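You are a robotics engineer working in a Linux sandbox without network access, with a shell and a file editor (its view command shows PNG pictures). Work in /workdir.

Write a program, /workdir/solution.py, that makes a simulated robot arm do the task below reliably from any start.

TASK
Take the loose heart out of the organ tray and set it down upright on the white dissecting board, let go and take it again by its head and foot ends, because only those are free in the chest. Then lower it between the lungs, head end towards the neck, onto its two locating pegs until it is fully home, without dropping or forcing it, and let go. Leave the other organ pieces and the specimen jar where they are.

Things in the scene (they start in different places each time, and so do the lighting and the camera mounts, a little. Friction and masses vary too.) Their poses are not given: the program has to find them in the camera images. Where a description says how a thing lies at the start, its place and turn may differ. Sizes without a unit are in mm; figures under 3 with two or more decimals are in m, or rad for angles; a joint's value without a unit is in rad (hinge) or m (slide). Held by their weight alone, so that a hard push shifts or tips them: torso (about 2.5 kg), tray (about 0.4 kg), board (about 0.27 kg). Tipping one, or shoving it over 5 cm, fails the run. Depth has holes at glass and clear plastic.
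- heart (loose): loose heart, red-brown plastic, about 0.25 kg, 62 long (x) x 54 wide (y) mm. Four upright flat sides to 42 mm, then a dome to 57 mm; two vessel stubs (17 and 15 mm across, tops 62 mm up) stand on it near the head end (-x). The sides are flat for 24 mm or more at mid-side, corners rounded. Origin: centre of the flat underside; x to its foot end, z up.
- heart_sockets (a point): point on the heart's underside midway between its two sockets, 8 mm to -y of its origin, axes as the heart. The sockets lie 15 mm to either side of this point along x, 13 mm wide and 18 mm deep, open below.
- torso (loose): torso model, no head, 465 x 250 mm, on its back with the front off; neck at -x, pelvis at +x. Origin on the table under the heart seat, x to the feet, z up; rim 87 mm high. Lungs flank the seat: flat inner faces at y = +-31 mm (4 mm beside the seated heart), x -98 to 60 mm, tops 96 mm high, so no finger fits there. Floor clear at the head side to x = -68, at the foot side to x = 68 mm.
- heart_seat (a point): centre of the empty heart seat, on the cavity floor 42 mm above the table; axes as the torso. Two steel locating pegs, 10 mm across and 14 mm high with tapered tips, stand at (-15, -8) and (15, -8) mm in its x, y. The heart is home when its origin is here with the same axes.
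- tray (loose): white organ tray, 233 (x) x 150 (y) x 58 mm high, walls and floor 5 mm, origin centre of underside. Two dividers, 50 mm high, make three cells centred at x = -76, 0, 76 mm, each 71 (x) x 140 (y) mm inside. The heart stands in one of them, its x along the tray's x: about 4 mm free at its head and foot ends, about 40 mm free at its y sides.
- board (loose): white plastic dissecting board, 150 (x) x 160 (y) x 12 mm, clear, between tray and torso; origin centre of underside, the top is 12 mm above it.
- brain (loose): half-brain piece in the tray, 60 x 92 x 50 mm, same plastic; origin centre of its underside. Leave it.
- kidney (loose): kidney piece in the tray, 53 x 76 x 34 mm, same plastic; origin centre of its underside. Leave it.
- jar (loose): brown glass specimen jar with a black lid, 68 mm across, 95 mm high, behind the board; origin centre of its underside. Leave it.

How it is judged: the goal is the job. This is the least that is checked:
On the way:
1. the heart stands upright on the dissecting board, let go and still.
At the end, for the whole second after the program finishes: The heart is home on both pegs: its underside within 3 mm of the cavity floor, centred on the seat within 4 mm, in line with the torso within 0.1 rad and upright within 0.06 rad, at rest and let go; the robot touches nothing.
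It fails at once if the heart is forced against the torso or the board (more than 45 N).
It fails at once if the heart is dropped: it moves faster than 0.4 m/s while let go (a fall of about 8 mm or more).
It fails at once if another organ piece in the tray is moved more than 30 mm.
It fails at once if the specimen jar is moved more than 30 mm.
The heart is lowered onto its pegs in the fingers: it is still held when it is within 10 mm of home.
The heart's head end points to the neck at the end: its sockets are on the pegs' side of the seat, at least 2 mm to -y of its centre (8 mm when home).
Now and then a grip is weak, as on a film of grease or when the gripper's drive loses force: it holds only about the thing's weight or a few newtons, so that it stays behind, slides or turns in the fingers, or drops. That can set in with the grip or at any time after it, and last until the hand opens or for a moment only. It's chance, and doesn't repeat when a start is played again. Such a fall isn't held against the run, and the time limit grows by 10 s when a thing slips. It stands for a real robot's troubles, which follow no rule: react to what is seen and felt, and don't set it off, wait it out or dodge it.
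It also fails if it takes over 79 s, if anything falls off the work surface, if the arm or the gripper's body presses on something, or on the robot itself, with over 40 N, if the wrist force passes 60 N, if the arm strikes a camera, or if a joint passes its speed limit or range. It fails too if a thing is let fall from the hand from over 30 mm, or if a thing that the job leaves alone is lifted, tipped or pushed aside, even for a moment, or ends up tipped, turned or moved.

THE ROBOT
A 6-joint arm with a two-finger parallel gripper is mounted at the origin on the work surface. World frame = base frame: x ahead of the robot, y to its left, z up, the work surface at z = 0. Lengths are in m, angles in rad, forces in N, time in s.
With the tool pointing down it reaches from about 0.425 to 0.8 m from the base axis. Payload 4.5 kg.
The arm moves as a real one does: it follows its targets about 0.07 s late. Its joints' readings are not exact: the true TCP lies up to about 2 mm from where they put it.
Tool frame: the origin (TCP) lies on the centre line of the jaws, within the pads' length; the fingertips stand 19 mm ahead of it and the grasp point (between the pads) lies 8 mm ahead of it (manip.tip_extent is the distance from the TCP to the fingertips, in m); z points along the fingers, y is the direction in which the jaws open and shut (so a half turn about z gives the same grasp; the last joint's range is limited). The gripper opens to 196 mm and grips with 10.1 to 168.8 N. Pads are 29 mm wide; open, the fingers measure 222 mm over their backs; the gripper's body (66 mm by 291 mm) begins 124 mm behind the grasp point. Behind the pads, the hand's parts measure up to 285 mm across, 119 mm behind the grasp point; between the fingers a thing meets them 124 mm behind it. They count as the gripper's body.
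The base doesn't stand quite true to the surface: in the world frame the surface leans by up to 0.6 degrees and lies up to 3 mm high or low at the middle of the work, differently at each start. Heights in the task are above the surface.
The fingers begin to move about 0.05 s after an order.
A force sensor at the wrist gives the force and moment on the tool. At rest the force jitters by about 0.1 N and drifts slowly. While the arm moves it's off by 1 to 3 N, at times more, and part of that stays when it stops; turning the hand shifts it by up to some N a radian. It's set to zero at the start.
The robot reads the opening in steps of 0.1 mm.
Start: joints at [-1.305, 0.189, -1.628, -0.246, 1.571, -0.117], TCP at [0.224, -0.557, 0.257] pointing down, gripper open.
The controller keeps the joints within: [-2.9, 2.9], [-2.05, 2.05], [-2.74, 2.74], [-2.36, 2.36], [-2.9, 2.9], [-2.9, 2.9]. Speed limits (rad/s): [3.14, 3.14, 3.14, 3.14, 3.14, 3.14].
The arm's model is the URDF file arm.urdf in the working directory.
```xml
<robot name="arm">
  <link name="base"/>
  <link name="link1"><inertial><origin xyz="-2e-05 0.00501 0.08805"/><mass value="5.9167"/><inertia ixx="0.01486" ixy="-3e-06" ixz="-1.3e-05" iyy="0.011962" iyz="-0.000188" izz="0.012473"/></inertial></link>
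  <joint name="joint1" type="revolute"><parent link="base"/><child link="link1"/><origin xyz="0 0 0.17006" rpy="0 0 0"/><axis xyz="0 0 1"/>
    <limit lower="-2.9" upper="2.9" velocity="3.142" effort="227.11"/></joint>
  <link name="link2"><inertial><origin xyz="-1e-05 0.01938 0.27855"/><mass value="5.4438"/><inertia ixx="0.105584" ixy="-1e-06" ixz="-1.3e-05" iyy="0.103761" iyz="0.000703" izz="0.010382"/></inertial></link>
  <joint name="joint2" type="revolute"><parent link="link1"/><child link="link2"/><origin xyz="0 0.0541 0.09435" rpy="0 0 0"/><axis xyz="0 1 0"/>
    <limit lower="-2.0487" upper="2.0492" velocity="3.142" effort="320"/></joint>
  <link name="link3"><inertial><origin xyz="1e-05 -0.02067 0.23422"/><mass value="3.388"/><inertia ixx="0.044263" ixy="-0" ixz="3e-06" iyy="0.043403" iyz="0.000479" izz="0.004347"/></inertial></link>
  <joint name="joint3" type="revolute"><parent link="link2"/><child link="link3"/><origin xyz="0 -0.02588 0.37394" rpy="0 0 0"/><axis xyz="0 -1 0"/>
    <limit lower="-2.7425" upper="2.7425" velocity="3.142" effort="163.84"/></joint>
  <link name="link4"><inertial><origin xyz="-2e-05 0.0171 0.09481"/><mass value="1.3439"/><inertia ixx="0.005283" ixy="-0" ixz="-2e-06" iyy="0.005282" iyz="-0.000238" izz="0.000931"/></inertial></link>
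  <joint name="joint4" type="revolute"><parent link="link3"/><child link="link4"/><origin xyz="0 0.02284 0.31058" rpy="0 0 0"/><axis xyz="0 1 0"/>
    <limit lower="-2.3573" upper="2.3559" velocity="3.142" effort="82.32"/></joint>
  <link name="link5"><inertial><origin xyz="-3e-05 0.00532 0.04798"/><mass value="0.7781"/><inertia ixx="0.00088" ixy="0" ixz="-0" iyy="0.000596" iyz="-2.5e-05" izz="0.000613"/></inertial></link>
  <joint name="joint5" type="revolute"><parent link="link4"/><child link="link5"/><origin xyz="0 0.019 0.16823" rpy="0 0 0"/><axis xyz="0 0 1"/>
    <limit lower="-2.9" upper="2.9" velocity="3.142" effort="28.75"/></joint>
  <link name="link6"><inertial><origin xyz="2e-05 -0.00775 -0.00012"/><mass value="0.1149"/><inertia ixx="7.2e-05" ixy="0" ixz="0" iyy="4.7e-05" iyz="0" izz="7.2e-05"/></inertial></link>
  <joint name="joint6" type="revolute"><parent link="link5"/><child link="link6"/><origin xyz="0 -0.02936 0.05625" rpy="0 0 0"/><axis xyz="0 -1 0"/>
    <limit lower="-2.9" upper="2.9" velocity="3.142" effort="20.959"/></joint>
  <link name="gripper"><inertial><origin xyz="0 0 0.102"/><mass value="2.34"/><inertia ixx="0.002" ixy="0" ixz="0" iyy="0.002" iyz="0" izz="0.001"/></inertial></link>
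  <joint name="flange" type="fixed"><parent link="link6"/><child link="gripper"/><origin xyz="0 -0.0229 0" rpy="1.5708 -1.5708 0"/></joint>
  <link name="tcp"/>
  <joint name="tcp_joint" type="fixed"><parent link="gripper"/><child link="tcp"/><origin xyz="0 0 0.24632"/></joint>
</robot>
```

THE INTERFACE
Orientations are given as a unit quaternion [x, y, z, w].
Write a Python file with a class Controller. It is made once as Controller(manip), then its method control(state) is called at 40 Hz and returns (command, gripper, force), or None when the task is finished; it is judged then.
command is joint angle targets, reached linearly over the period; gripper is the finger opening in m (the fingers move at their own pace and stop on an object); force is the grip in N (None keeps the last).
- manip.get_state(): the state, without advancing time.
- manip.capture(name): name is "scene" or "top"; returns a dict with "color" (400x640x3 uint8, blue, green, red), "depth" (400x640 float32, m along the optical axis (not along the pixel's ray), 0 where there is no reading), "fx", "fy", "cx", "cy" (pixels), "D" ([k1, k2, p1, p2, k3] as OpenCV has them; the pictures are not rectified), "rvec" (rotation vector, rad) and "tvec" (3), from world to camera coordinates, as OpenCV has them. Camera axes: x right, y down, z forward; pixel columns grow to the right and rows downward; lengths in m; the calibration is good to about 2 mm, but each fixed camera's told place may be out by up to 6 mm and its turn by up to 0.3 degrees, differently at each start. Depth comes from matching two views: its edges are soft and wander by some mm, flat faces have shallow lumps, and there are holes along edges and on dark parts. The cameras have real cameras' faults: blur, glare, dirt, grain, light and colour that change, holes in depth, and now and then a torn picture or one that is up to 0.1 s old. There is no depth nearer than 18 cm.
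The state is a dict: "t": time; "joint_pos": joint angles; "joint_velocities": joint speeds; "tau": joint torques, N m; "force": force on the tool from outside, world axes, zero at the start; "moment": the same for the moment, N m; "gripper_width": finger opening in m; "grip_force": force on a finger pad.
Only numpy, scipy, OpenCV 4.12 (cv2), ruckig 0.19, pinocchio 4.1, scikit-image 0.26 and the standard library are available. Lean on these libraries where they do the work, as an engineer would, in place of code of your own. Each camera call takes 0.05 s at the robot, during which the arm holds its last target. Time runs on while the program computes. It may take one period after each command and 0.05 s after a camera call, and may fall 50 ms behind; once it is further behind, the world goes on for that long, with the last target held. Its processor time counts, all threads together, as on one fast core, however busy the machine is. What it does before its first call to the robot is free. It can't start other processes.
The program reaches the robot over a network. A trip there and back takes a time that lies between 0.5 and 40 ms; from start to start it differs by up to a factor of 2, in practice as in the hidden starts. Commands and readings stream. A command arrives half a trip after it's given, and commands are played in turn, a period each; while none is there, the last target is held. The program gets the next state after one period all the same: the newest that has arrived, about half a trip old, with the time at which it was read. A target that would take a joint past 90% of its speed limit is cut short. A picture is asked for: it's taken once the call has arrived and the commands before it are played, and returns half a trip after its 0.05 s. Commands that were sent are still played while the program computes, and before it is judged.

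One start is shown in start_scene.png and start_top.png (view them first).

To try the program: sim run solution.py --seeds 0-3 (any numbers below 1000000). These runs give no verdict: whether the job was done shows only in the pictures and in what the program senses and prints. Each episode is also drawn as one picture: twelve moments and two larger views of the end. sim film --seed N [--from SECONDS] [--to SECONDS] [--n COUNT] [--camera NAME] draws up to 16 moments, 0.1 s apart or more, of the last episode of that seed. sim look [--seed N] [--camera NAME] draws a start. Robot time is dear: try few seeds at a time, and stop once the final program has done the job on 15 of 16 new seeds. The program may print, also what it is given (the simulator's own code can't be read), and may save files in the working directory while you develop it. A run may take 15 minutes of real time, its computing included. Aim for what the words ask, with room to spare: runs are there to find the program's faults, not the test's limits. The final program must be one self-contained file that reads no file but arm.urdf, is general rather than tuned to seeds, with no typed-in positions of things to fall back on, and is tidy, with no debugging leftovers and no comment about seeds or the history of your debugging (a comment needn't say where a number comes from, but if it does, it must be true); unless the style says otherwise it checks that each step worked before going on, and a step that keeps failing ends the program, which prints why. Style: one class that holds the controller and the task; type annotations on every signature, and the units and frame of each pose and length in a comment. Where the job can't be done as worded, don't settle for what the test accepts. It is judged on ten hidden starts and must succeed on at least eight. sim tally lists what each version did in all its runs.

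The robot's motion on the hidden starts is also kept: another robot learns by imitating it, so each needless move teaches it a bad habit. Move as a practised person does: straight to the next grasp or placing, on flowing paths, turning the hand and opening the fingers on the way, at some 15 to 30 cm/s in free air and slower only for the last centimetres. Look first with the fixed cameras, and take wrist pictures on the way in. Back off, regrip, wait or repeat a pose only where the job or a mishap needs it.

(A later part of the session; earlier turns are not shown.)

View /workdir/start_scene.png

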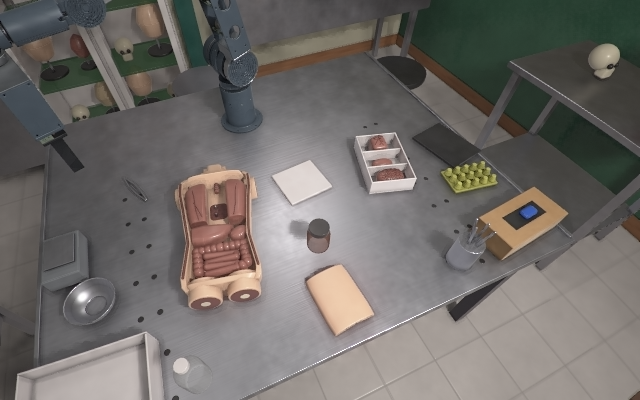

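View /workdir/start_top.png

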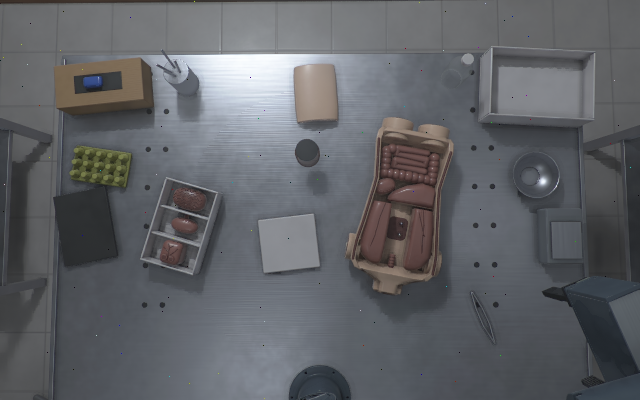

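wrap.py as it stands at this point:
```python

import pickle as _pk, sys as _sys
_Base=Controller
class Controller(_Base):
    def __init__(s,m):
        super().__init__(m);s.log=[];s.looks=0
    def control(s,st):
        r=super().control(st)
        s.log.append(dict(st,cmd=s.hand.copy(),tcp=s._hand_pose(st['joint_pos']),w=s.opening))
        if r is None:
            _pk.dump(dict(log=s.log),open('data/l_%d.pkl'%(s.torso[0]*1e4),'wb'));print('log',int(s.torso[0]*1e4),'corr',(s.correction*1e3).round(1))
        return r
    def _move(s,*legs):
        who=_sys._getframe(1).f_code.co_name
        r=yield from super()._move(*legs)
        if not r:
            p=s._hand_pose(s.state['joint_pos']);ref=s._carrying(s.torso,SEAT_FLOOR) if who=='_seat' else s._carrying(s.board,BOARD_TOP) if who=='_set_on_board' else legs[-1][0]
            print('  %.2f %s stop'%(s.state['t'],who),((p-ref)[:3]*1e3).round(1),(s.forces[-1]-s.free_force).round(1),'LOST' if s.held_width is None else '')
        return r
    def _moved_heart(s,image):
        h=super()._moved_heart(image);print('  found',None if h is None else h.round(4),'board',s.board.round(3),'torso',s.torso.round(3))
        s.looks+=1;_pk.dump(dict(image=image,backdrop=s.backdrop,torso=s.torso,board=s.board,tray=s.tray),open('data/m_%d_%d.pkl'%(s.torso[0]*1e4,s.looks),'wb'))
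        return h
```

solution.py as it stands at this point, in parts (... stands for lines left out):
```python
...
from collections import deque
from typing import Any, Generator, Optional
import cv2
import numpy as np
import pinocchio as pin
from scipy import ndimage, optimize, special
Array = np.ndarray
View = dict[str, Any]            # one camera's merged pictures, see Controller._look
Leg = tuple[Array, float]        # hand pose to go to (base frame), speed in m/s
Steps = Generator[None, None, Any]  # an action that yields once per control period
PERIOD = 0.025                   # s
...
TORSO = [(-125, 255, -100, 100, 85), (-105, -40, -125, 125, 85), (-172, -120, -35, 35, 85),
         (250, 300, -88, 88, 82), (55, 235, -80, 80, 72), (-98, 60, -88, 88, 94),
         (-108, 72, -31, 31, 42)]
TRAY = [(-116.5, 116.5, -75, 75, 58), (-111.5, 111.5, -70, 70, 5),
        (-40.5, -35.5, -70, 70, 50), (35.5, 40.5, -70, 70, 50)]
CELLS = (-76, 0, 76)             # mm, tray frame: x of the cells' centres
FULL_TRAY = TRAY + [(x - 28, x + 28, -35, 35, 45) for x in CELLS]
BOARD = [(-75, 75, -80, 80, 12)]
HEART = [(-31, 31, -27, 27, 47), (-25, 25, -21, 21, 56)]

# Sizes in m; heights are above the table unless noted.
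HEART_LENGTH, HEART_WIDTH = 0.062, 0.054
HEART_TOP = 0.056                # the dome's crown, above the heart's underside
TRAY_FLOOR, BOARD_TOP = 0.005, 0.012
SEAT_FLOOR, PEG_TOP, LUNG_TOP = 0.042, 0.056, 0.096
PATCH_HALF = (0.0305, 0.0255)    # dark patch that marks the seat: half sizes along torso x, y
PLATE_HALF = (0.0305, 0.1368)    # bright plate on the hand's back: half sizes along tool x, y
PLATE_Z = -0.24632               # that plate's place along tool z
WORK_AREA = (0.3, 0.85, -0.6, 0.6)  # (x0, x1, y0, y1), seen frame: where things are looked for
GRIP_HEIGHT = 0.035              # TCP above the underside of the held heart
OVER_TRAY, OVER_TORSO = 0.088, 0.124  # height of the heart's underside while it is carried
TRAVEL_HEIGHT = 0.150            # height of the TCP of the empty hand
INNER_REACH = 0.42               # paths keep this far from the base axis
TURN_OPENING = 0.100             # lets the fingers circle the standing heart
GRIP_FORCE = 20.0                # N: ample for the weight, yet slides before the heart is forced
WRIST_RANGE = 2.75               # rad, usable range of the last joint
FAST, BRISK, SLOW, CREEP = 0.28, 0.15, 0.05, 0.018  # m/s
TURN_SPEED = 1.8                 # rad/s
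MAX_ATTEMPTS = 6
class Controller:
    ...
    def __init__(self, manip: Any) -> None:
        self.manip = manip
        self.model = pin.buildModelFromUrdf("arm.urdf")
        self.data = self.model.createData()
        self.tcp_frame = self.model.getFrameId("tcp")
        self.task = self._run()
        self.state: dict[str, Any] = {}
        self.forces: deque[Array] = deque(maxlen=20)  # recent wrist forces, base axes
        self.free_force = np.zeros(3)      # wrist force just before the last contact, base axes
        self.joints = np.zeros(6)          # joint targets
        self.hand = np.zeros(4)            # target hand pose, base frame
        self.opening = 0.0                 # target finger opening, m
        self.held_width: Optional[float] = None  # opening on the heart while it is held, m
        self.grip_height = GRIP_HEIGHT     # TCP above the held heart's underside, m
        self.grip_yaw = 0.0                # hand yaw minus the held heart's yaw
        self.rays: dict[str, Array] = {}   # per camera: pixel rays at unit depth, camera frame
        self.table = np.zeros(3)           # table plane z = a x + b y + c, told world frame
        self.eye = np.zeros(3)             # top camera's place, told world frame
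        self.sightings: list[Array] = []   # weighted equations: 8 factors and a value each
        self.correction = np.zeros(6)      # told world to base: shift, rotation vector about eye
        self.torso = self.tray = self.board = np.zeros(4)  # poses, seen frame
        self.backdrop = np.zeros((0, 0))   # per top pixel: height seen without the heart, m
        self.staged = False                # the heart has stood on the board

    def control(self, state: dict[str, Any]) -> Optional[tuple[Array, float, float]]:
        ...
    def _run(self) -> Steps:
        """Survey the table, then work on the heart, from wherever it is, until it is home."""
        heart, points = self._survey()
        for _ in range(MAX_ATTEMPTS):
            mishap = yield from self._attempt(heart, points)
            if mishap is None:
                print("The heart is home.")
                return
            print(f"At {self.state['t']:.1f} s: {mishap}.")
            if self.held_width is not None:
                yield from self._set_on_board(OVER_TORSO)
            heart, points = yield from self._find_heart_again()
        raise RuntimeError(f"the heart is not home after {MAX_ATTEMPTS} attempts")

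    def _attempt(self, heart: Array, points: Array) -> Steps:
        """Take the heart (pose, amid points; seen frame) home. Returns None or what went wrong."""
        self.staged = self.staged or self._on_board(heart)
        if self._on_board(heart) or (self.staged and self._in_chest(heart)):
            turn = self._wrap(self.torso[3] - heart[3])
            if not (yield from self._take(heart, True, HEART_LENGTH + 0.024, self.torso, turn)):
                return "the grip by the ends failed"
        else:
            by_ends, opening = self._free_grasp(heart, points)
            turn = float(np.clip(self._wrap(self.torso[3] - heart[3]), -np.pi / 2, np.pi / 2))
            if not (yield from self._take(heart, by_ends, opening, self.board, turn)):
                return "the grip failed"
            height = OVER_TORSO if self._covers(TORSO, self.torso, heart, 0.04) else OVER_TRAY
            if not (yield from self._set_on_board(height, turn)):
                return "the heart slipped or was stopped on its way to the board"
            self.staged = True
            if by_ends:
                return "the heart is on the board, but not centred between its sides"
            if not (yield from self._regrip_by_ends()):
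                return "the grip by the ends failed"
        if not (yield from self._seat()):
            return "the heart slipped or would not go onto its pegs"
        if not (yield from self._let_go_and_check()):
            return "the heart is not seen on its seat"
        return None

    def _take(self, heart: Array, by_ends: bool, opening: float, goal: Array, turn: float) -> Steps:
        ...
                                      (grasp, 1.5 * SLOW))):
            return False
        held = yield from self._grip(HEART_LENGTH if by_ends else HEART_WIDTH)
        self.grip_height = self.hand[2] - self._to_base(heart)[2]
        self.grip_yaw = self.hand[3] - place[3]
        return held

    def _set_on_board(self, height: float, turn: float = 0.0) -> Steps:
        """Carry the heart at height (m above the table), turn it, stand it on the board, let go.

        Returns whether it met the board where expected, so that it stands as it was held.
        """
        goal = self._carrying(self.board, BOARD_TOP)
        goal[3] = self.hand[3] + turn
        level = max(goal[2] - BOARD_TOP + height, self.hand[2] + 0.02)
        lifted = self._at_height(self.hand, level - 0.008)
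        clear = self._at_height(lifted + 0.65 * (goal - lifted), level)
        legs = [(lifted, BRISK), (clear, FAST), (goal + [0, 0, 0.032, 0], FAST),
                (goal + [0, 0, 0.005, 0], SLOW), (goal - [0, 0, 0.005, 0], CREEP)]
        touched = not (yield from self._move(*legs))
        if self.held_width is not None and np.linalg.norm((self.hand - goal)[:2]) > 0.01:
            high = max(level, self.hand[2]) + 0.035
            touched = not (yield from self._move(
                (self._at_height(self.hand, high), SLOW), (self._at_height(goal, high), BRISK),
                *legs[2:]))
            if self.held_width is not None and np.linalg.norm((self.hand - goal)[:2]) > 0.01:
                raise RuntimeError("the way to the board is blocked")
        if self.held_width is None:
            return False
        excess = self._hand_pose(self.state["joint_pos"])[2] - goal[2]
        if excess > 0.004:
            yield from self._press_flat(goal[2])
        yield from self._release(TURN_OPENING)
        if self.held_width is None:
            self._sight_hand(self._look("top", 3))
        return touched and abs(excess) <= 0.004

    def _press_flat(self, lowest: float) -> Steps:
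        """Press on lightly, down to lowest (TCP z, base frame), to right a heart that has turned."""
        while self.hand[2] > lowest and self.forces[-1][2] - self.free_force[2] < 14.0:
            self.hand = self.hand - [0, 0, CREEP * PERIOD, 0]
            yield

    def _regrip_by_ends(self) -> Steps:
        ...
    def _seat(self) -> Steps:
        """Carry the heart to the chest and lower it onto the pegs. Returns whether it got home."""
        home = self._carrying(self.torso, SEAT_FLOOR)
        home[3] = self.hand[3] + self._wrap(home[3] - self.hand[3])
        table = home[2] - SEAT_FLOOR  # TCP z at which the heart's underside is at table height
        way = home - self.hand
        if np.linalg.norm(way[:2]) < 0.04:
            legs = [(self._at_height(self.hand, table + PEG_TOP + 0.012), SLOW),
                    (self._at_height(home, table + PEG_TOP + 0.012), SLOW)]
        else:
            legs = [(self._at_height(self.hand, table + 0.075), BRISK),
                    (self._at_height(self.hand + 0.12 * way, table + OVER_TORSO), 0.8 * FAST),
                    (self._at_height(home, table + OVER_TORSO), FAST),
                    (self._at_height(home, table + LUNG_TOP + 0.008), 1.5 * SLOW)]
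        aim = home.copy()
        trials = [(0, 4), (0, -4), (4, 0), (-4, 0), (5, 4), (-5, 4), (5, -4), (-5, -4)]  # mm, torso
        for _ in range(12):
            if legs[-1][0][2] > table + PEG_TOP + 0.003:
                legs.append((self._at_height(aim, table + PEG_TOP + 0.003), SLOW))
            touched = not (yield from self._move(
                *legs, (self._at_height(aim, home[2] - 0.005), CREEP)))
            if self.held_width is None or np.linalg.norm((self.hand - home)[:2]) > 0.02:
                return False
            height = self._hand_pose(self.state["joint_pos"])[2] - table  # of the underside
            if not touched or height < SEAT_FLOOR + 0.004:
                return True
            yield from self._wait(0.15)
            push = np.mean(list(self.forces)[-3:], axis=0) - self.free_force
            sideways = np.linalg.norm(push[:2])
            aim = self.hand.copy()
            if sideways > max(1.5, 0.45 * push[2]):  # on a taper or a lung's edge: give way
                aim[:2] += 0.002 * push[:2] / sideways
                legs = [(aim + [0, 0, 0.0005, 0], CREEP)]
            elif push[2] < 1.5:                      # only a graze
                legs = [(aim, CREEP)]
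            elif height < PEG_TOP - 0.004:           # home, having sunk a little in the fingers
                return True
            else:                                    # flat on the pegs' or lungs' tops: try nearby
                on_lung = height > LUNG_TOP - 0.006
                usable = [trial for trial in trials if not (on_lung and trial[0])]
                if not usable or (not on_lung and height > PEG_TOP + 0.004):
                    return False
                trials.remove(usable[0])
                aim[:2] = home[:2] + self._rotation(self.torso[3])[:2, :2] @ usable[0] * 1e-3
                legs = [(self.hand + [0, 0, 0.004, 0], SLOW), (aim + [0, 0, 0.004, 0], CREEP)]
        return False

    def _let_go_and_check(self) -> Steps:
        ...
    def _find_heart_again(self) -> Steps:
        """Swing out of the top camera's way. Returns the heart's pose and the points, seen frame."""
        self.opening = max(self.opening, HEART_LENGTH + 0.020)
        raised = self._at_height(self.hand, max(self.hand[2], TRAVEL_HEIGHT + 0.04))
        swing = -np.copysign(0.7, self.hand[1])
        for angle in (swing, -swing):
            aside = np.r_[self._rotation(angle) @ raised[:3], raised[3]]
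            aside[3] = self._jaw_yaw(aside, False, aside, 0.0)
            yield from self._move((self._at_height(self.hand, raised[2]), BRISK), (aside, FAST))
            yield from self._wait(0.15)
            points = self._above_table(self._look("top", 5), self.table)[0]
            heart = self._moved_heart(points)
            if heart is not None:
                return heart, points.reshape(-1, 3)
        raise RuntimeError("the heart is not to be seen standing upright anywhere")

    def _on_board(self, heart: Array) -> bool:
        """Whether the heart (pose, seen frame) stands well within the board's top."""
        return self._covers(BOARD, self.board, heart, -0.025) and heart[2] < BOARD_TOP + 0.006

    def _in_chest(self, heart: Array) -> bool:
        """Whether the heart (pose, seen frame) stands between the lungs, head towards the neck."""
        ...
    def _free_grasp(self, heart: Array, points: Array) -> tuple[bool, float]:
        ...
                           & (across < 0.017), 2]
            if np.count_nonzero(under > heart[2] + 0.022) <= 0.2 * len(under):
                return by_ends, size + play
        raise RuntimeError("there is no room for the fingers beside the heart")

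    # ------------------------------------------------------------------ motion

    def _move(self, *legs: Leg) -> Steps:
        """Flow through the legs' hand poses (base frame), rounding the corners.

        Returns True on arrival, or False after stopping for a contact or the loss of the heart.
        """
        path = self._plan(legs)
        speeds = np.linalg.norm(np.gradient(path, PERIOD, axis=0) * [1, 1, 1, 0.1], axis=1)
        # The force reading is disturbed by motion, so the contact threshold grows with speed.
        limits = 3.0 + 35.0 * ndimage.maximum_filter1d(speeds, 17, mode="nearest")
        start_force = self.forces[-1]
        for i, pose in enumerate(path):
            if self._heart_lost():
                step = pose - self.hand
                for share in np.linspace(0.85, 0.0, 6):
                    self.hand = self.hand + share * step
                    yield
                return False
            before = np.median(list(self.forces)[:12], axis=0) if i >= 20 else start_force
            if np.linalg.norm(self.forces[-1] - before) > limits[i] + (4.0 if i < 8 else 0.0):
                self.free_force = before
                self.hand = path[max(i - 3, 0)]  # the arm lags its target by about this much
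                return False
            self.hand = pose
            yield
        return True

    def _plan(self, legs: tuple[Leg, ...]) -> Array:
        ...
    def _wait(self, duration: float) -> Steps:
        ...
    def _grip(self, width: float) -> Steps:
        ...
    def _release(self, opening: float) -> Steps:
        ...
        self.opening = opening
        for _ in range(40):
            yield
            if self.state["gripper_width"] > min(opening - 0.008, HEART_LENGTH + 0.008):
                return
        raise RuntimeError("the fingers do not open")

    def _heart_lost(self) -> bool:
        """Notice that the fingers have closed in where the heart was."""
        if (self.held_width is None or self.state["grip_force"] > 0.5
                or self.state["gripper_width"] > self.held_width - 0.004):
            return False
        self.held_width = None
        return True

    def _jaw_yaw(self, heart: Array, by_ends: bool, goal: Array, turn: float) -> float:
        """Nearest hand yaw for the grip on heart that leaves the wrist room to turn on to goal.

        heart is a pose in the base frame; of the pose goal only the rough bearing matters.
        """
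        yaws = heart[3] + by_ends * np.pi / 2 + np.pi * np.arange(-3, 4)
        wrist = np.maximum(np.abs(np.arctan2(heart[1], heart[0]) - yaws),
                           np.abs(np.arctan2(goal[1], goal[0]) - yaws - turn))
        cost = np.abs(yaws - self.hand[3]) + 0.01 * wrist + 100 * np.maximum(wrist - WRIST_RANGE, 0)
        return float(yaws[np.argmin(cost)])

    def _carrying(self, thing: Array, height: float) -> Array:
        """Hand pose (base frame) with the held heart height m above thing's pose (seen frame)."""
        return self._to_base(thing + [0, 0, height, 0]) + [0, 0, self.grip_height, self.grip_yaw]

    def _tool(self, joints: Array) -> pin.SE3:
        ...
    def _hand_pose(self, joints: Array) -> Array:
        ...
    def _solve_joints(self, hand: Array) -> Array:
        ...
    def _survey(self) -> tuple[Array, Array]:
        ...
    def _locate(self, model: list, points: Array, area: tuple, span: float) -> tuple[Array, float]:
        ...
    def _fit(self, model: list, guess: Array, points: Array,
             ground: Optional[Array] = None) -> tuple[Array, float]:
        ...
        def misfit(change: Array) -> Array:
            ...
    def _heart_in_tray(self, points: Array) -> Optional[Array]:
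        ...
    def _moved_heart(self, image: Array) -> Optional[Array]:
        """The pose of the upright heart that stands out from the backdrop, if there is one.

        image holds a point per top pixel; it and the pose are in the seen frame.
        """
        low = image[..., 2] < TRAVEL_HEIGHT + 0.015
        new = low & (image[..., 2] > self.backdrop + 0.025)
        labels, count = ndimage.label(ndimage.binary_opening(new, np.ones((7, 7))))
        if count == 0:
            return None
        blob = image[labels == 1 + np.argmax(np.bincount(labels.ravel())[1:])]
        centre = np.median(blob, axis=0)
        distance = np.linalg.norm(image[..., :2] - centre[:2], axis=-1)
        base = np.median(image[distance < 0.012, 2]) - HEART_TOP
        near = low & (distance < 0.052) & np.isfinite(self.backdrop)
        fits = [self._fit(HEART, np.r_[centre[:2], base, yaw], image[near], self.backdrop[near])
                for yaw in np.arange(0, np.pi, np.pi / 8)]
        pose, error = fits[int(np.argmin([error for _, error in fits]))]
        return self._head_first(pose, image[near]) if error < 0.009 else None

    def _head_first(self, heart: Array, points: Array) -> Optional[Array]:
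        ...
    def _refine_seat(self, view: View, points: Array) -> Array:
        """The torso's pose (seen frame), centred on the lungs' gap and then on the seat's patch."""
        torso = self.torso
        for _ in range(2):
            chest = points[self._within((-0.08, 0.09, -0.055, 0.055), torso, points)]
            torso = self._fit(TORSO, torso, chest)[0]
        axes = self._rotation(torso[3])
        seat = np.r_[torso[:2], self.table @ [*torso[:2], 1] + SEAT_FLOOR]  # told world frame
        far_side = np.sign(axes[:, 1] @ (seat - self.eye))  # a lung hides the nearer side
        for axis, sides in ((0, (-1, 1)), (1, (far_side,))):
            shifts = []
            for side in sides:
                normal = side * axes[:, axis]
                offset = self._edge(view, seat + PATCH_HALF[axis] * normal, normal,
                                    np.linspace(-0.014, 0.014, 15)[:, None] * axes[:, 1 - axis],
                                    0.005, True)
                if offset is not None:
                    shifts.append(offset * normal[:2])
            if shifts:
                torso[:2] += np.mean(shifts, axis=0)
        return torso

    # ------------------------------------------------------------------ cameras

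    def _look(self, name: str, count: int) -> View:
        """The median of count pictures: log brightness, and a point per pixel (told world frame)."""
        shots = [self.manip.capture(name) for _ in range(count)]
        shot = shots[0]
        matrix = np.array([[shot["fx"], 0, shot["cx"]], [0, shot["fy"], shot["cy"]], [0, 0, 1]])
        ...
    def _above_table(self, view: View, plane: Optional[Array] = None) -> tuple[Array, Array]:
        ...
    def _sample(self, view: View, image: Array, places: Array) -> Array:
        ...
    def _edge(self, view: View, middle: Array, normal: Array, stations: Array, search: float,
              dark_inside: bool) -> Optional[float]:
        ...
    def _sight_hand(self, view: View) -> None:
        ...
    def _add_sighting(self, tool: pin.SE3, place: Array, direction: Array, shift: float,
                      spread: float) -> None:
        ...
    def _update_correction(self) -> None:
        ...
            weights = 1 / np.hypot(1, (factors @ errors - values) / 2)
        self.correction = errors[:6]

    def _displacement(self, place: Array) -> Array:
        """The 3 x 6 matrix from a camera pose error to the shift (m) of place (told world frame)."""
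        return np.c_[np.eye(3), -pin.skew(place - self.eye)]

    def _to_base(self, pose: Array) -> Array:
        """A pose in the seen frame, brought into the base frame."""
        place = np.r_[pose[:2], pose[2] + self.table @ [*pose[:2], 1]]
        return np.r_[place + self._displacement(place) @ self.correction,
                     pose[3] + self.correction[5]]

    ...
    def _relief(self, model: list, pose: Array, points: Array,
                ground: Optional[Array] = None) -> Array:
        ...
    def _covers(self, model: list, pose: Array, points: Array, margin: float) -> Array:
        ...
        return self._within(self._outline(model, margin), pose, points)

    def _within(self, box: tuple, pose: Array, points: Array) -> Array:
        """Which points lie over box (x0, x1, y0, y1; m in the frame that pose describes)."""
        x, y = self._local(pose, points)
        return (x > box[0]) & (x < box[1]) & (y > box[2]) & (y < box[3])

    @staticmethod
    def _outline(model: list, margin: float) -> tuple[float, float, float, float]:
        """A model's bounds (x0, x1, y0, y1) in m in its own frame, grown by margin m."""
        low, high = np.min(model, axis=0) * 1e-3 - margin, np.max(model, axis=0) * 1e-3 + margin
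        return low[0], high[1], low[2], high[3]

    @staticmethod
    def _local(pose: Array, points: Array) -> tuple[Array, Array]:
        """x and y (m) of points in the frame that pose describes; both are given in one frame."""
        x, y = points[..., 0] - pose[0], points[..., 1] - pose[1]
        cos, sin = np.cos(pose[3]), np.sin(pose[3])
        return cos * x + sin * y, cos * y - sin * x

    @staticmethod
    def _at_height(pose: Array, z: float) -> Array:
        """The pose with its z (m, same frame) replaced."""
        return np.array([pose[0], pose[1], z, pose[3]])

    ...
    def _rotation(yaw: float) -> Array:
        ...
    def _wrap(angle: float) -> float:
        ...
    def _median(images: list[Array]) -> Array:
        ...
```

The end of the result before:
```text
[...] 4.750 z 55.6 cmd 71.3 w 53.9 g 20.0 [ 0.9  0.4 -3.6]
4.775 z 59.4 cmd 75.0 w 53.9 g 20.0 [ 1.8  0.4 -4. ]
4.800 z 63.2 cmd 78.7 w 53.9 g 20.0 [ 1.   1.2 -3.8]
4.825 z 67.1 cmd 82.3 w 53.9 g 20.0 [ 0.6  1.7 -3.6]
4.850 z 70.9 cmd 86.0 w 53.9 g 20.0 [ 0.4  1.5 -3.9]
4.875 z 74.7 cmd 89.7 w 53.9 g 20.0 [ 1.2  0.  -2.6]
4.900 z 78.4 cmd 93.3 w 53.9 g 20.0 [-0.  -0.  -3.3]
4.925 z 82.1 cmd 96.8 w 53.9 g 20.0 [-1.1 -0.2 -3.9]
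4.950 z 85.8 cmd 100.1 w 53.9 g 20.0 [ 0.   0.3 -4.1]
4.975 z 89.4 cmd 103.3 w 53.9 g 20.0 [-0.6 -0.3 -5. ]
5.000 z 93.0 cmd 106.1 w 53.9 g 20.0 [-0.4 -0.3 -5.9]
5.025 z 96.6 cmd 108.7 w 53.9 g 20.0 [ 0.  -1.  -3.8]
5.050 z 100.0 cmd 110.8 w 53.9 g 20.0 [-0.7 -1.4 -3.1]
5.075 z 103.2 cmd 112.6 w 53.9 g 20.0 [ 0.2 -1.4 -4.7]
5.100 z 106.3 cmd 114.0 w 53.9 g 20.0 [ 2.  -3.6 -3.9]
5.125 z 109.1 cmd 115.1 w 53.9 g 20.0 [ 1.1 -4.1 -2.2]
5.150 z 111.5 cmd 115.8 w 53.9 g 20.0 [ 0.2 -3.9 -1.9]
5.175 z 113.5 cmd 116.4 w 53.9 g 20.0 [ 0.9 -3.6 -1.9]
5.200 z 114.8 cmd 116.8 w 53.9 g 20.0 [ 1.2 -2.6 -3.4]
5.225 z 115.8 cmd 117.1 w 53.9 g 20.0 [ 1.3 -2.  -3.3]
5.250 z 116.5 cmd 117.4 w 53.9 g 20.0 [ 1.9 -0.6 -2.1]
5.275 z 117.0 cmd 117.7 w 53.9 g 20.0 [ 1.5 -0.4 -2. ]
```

```bash
cd /workdir; cat > ed.py <<'E'
s=open('solution.py').read()
def R(a,b):
    global s
    assert s.count(a)==1,(a,s.count(a));s=s.replace(a,b)
def B(a,b,new):
    global s
    i=s.index(a);j=s.index(b,i);s=s[:i]+new+s[j:]
def W():open('solution.py','w').write(s)
E
python - <<'E'
from ed import *
B("    def _set_on_board","    def _press_flat",'''    def _carry(self, *legs: Leg) -> Steps:
        """Lift the gripped heart and take it along the legs (base frame); returns as _move does.

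        If it slides in the fingers as it is lifted, it is put back and gripped afresh.
        """
        grasp, width = self.hand.copy(), self.held_width
        for _ in range(4):
            arrived = yield from self._move(*legs, lifting_from=grasp)
            if arrived or not self._slides_near(grasp):
                return arrived
            print(f"At {self.state['t']:.1f} s: the heart slides as it is lifted; gripping afresh.")
            yield from self._move((grasp, SLOW))
            if self.held_width is None:
                return False
            yield from self._release(width + 0.016)
            if not ((yield from self._move((grasp, SLOW))) and (yield from self._grip(width))):
                return False
        raise RuntimeError("the heart keeps sliding out of the fingers")

    def _set_on_board(self, height: float, turn: float, lifting: bool) -> Steps:
        """Carry the heart at height (m above the table), turn it, stand it on the board, let go.

        Returns whether it met the board where expected, so that it stands as it was held.
        """
        goal = self._carrying(self.board, BOARD_TOP)
        goal[3] = self.hand[3] + turn
        level = max(goal[2] - BOARD_TOP + height, self.hand[2] + 0.02)
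        lifted = self._at_height(self.hand, level - 0.008)
        clear = self._at_height(lifted + 0.65 * (goal - lifted), level)
        landing = [(goal + [0, 0, 0.032, 0], FAST), (goal + [0, 0, 0.005, 0], SLOW),
                   (goal - [0, 0, 0.005, 0], CREEP)]
        travel = self._carry if lifting else self._move
        touched = not (yield from travel((lifted, BRISK), (clear, FAST), *landing))
        if self.held_width is not None and self._gap(self.hand, goal) > 0.01:
            high = max(level, self.hand[2]) + 0.035  # it caught on something: go over that
            touched = not (yield from self._move(
                (self._at_height(self.hand, high), SLOW), (self._at_height(goal, high), BRISK),
                *landing))
        if self.held_width is None:
            return False
        if self._gap(self.hand, goal) > 0.01:
            raise RuntimeError("the way to the board is blocked")
        excess = self.contact_z - goal[2] if touched else 0.0
        if excess > 0.004:
            yield from self._press_flat(goal[2])
        yield from self._release(TURN_OPENING)
        self._sight_hand(self._look("top", 3))
        return touched and abs(excess) <= 0.004

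''')
R("yield from self._set_on_board(OVER_TORSO)","yield from self._set_on_board(OVER_TORSO, 0.0, False)")
R("self._set_on_board(height, turn)","self._set_on_board(height, turn, True)")
R("        self.joints = np.zeros(6) ","        self.contact_z = 0.0               # TCP z at the last contact, base frame\n        self.joints = np.zeros(6) ")
R("if np.linalg.norm(way[:2]) < 0.04:","if self._gap(self.hand, home) < 0.04:")
R("        for _ in range(12):\n","        for travel in [self._carry] + [self._move] * 12:\n")
R("""            touched = not (yield from self._move(
                *legs, (self._at_height(aim, home[2] - 0.005), CREEP)))
            if self.held_width is None or np.linalg.norm((self.hand - home)[:2]) > 0.02:
                return False
            height = self._hand_pose(self.state["joint_pos"])[2] - table  # of the underside
""","""            touched = not (yield from travel(*legs, (self._at_height(aim, home[2] - 0.005), CREEP)))
            if self.held_width is None or self._gap(self.hand, home) > 0.02:
                return False
            height = self.contact_z - table  # of the underside, if the heart has not slid
""")
R("""            yield from self._wait(0.15)
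            push =""","""            push =""")
R("""            elif height < PEG_TOP - 0.004:           # home, having sunk a little in the fingers
""","""            elif height < PEG_TOP + (0.012 if self._has_slid() else -0.004):  # home, hanging low
""")
B("    def _move(","    def _plan",'''    def _move(self, *legs: Leg, lifting_from: Optional[Array] = None) -> Steps:
        """Flow through the legs' hand poses (base frame), rounding the corners.

        Returns True on arrival, or False after stopping for a contact, for the loss of the heart,
        or because it slides while still near the hand pose lifting_from.
        """
        path = self._plan(legs)
        velocity = np.gradient(path, PERIOD, axis=0) * [1, 1, 1, 0.1]
        # Motion disturbs the force reading, and rising takes up the heart's weight.
        allowance = 35.0 * np.linalg.norm(velocity, axis=1) + 6.0 * (velocity[:, 2] > 0.005)
        limits = 3.0 + ndimage.maximum_filter1d(allowance, 25, mode="nearest")
        limits[:8] += 4.0
        start_force = self.forces[-1]
        for i, pose in enumerate(path):
            if self._heart_lost():
                step = pose - self.hand
                for share in np.linspace(0.85, 0.0, 6):
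                    self.hand = self.hand + share * step
                    yield
                return False
            if lifting_from is not None and self._slides_near(lifting_from):
                self.hand = path[max(i - 3, 0)]
                return False
            before = np.median(list(self.forces)[:12], axis=0) if i >= 20 else start_force
            if np.linalg.norm(self.forces[-1] - before) > limits[i]:
                self.free_force = before
                self.contact_z = self._hand_pose(self.state["joint_pos"])[2]
                self.hand = path[max(i - 3, 0)]  # the arm lags its target by about this much
                yield from self._wait(0.15)
                self._heart_lost()
                return False
            self.hand = pose
            yield
        return True

''')
B("    def _heart_lost","    def _jaw_yaw",'''    def _heart_lost(self) -> bool:
        """Notice that the fingers are closing in where the heart was, and open them again."""
        if self.held_width is None or self.state["gripper_width"] > self.held_width - 0.005:
            return False
        self.opening, self.held_width = self.held_width + 0.016, None
        return True

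    def _has_slid(self) -> bool:
        """Whether the held heart has sunk: the opening narrows as the pads near its dome."""
        return (self.held_width is not None
                and self.state["gripper_width"] < self.held_width - 0.00025)

    def _slides_near(self, grasp: Array) -> bool:
        """Whether the heart has slid with the hand still just above grasp (pose, base frame)."""
        return (self._has_slid() and self._gap(self.hand, grasp) < 0.003
                and self.hand[2] < grasp[2] + 0.045)

''')
B("        raised = self._at_height(self.hand, max(","    def _on_board",'''        yield from self._wait(0.2)
        raised = self._at_height(self.hand, max(self.hand[2], TRAVEL_HEIGHT + 0.04))
        swing = -np.copysign(0.7, self.hand[1])
        for angle in (swing, -swing):
            aside = np.r_[self._rotation(angle) @ raised[:3], raised[3]]
            aside[3] = self._jaw_yaw(aside, False, aside, 0.0)
            for _ in range(3):
                if (yield from self._move((self._at_height(self.hand, raised[2]), BRISK),
                                          (aside, FAST))):
                    break
            else:
                raise RuntimeError("the hand cannot get clear")
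            yield from self._wait(0.15)
            view = self._look("top", 5)
            points = self._above_table(view, self.table)[0]
            heart = self._moved_heart(points)
            if heart is not None:
                if self._on_board(heart):
                    heart = self._refine_heart(view, heart)
                return heart, points.reshape(-1, 3)
        raise RuntimeError("the heart is not to be seen standing upright anywhere")

''')
R("""        near = low & (distance""","""        if base < BOARD_TOP + 0.008:  # low down, what it stands on tells its height better
            base = (BOARD_TOP * self._covers(BOARD, self.board, centre, 0.0)
                    + TRAY_FLOOR * self._covers(TRAY, self.tray, centre, 0.0))
        near = low & (distance""")
B("        axes = self._rotation(torso[3])","    # ------------------------------------------------------------------ cameras",'''        far = np.sign(self._local(torso, self.eye)[1]) * -1  # a lung hides the patch's nearer side
        return self._centre_on_edges(view, torso, PATCH_HALF, [
            (0, -1, SEAT_FLOOR), (0, 1, SEAT_FLOOR), (1, far, SEAT_FLOOR)])

    def _refine_heart(self, view: View, heart: Array) -> Array:
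        """The heart's pose (seen frame), centred on its dark outline against the white board."""
        half = (HEART_LENGTH / 2, HEART_WIDTH / 2)
        eye = self._local(heart, self.eye)
        # The outline is the foot of a side that faces the camera, and the top of one that does not.
        return self._centre_on_edges(view, heart, half, [
            (axis, side, 0.0 if side * eye[axis] > half[axis] else HEART_SIDE)
            for axis in (0, 1) for side in (-1, 1)])

    def _centre_on_edges(self, view: View, pose: Array, half: tuple[float, float],
                         edges: list[tuple[int, float, float]]) -> Array:
        """Shift pose (seen frame) onto a dark rectangle of the given half sizes (m).

        Each edge to use is given as (axis, side, height in m above the pose).
        """
        axes = self._rotation(pose[3])
        shifts: tuple[list[float], list[float]] = ([], [])
        for axis, side, height in edges:
            normal = side * axes[:, axis]
            middle = self._to_told(pose + [0, 0, height, 0]) + half[axis] * normal
            stations = np.linspace(-0.013, 0.013, 15)[:, None] * axes[:, 1 - axis]
            offset = self._edge(view, middle, normal, stations, 0.006, True)
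            if offset is not None:
                shifts[axis].append(side * offset)
        shift = [np.mean(found) if found else 0.0 for found in shifts]
        return pose + np.r_[axes[:, :2] @ shift, 0]

''')
R("""        place = np.r_[pose[:2], pose[2] + self.table @ [*pose[:2], 1]]
""","""        place = self._to_told(pose)
""")
R("    def _to_base(",'''    def _to_told(self, pose: Array) -> Array:
        """The place of a pose in the seen frame, in the told world frame."""
        return np.r_[pose[:2], pose[2] + self.table @ [*pose[:2], 1]]

    def _to_base(''')
R("HEART_TOP = 0.056                # the dome's crown, above the heart's underside","HEART_SIDE, HEART_TOP = 0.042, 0.056  # top of its sides and of its dome, above its underside")
R("""    @staticmethod
    def _at_height""",'''    @staticmethod
    def _gap(first: Array, second: Array) -> float:
        """The level distance (m) between two poses in one frame."""
        return float(np.linalg.norm((first - second)[:2]))

    @staticmethod
    def _at_height''')
W()
s=open('wrap.py').read().replace("_move(s,*legs):","_move(s,*legs,**k):").replace("._move(*legs)","._move(*legs,**k)").replace("if who=='_seat' else s._carrying(s.board,BOARD_TOP) if who=='_set_on_board' else legs[-1][0]","if who=='_seat' else legs[-1][0]")
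s+='''    def _refine_heart(s,v,h):
        r=super()._refine_heart(v,h);print('  refined',r.round(4));return r
'''
open('wrap.py','w').write(s)
E
cat solution.py wrap.py > dev.py; sim run dev.py --seeds 8-19 | grep -v -e drawn -e printed| cut -c1-200
```

```text
seed 8: ran (17.21 s, 0.33 s of it while the program computed)
  peaks (forces smoothed over 0.04 s; joint_speed as a share of its limit): {'wrist_N': 7.86, 'joint_speed': 0.57}
      7.55 _carry stop [ 1.  -0.3  4.1] [-0.6 -0.4  9.1] 
      14.23 _carry stop [0.7 0.3 5. ] [ 0.2 -0.3  5.8] 
    The heart is home.
    log 5092 corr [ 0.5  1.5 -1.5  0.1  0.9  0.8]
seed 9: ran (19.14 s, 0.38 s of it while the program computed)
  peaks (forces smoothed over 0.04 s; joint_speed as a share of its limit): {'wrist_N': 6.97, 'joint_speed': 0.57}
      8.97 _carry stop [ 1.  -0.3  4.5] [ 2.1 -0.1  7.8] 
      15.22 _carry stop [-0.2  0.3 10.1] [-0.3  2.7  0. ] 
      16.17 _seat stop [0.6 1.  0.1] [-1.6  0.4  8. ] 
    The heart is home.
    log 5065 corr [-5.6 -2.4  0.8 -0.3  0.7  1.1]
seed 10: ran (17.81 s, 0.4 s of it while the program computed)
  peaks (forces smoothed over 0.04 s; joint_speed as a share of its limit): {'wrist_N': 7.82, 'joint_speed': 0.57}
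      7.73 _carry stop [ 0.9 -0.2  3.6] [-2.2  0.6  8.1] 
      13.82 _carry stop [ 0.1  0.4 11.5] [0.2 3.  0.1] 
      14.82 _seat stop [ 1.3  2.  -0.2] [-3.  -1.7  9.1] 
    The heart is home.
    log 5765 corr [-0.2  1.4 -1.2 -1.8  0.   0.1]
seed 11: ran (19.09 s, 0.39 s of it while the program computed)
  peaks (forces smoothed over 0.04 s; joint_speed as a share of its limit): {'wrist_N': 7.59, 'joint_speed': 0.57}
      9.49 _carry stop [0.9 0.  4.4] [1.2 1.2 7.2] 
      16.12 _carry stop [ 0.8 -0.5  5.1] [ 0.6 -0.8  5.8] 
    The heart is home.
    log 4744 corr [ 3.6 -0.1 -0.6  1.3 -2.1 -0.6]
seed 12: ran (19.11 s, 0.45 s of it while the program computed)
  peaks (forces smoothed over 0.04 s; joint_speed as a share of its limit): {'wrist_N': 10.4, 'joint_speed': 0.57}
      9.38 _carry stop [1.  0.1 4.5] [0.1 0.  7.9] 
      16.12 _carry stop [ 0.9 -0.6  4.7] [ 0.2 -0.7  7. ] 
    The heart is home.
    log 4205 corr [ 0.2  1.7  1.1 -3.5  0.6  1.3]
seed 13: ran (19.28 s, 0.51 s of it while the program computed)
  peaks (forces smoothed over 0.04 s; joint_speed as a share of its limit): {'wrist_N': 8.33, 'joint_speed': 0.57}
      9.22 _carry stop [ 1.1 -0.1  4.7] [-1.9  0.3  8.9] 
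      15.20 _carry stop [ 0.3  0.6 13. ] [0.3 3.5 0.1] 
      16.30 _seat stop [ 0.9  1.3 -0.2] [-2.   0.6  7.9] 
    The heart is home.
    log 5160 corr [-2.4 -1.4 -2.  -2.   1.   0.4]
seed 14: ran (18.61 s, 0.31 s of it while the program computed)
  peaks (forces smoothed over 0.04 s; joint_speed as a share of its limit): {'wrist_N': 8.1, 'joint_speed': 0.57}
      9.03 _carry stop [ 0.8 -0.1  4.9] [-0.7  0.1  6.1] 
      15.62 _carry stop [ 0.8 -0.4  4.8] [-0.7  0.8  5.9] 
    The heart is home.
    log 5814 corr [ 0.1 -4.9  0.7  1.2 -2.2 -1.3]
seed 15: ran (19.13 s, 0.38 s of it while the program computed)
  peaks (forces smoothed over 0.04 s; joint_speed as a share of its limit): {'wrist_N': 8.35, 'joint_speed': 0.57}
      7.93 _carry stop [1.1 0.1 4.1] [-1.7 -0.5  8.8] 
      13.98 _carry stop [ 0.2 -0.6 14. ] [-0.4 -3.7  1.4] 
      14.51 _seat stop [-0.6 -1.1  8.6] [ 0.8  3.6 -0.6] 
      15.11 _seat stop [ 0.6 -0.6  8.3] [-0.1 -3.6 -0.1] 
      16.16 _seat stop [ 0.9 -0.8  0.3] [-2.4 -0.7 10.8] 
    The heart is home.
    log 5202 corr [-1.7 -0.2  1.  -1.4 -1.4  0. ]
seed 16: ran (18.5 s, 0.15 s of it while the program computed)
  peaks (forces smoothed over 0.04 s; joint_speed as a share of its limit): {'wrist_N': 8.16, 'joint_speed': 0.57}
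      8.84 _carry stop [ 0.9 -0.1  4.4] [1.4 0.1 6.9] 
      15.52 _carry stop [ 0.7 -0.5  4.7] [ 0.4 -0.4  5.3] 
    The heart is home.
    log 5242 corr [ 1.9  2.5 -2.3  2.4 -1.1  0.7]
seed 17: ran (19.0 s, 0.32 s of it while the program computed)
  peaks (forces smoothed over 0.04 s; joint_speed as a share of its limit): {'wrist_N': 8.62, 'joint_speed': 0.57}
      4.85 _carry stop [  16.3 -282.8    9.7] [ 1.  -0.9 -1.7] 
    At 4.8 s: the heart slides as it is lifted; gripping afresh.
      5.05 _carry stop [ 0.8 -0.9 20.7] [-1.9 -1.6  5.1] 
      9.47 _carry stop [ 1.  -0.1  4.6] [-2.7  1.2  9. ] 
      16.02 _carry stop [0.8 0.2 5.2] [-1.9 -0.6  7.3] 
    The heart is home.
    log 6265 corr [ 2.2 -3.4  3.4 -2.3 -3.1 -1.7]
seed 18: ran (18.97 s, 0.24 s of it while the program computed)
  peaks (forces smoothed over 0.04 s; joint_speed as a share of its limit): {'wrist_N': 11.99, 'joint_speed': 0.57}
      9.44 _carry stop [1.1 0.1 5. ] [-1.1 -0.5  8.4] 
      15.97 _carry stop [ 1.2 -0.6  5.5] [-2.8  1.5 10.9] 
    The heart is home.
    log 4971 corr [-1.9  0.9  4.4 -2.1  0.5 -0.3]
seed 19: ran (19.37 s, 0.3 s of it while the program computed)
  peaks (forces smoothed over 0.04 s; joint_speed as a share of its limit): {'wrist_N': 9.47, 'joint_speed': 0.57}
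      8.93 _carry stop [ 1.1 -0.1  5.1] [-2.4  0.2  8.4] 
      16.39 _carry stop [ 0.8 -0.6  4.8] [-0.3 -0.2  7.1] 
    The heart is home.
    log 5090 corr [-4.9 -2.5  3.  -1.6 -0.6 -1.4]
12 run
```

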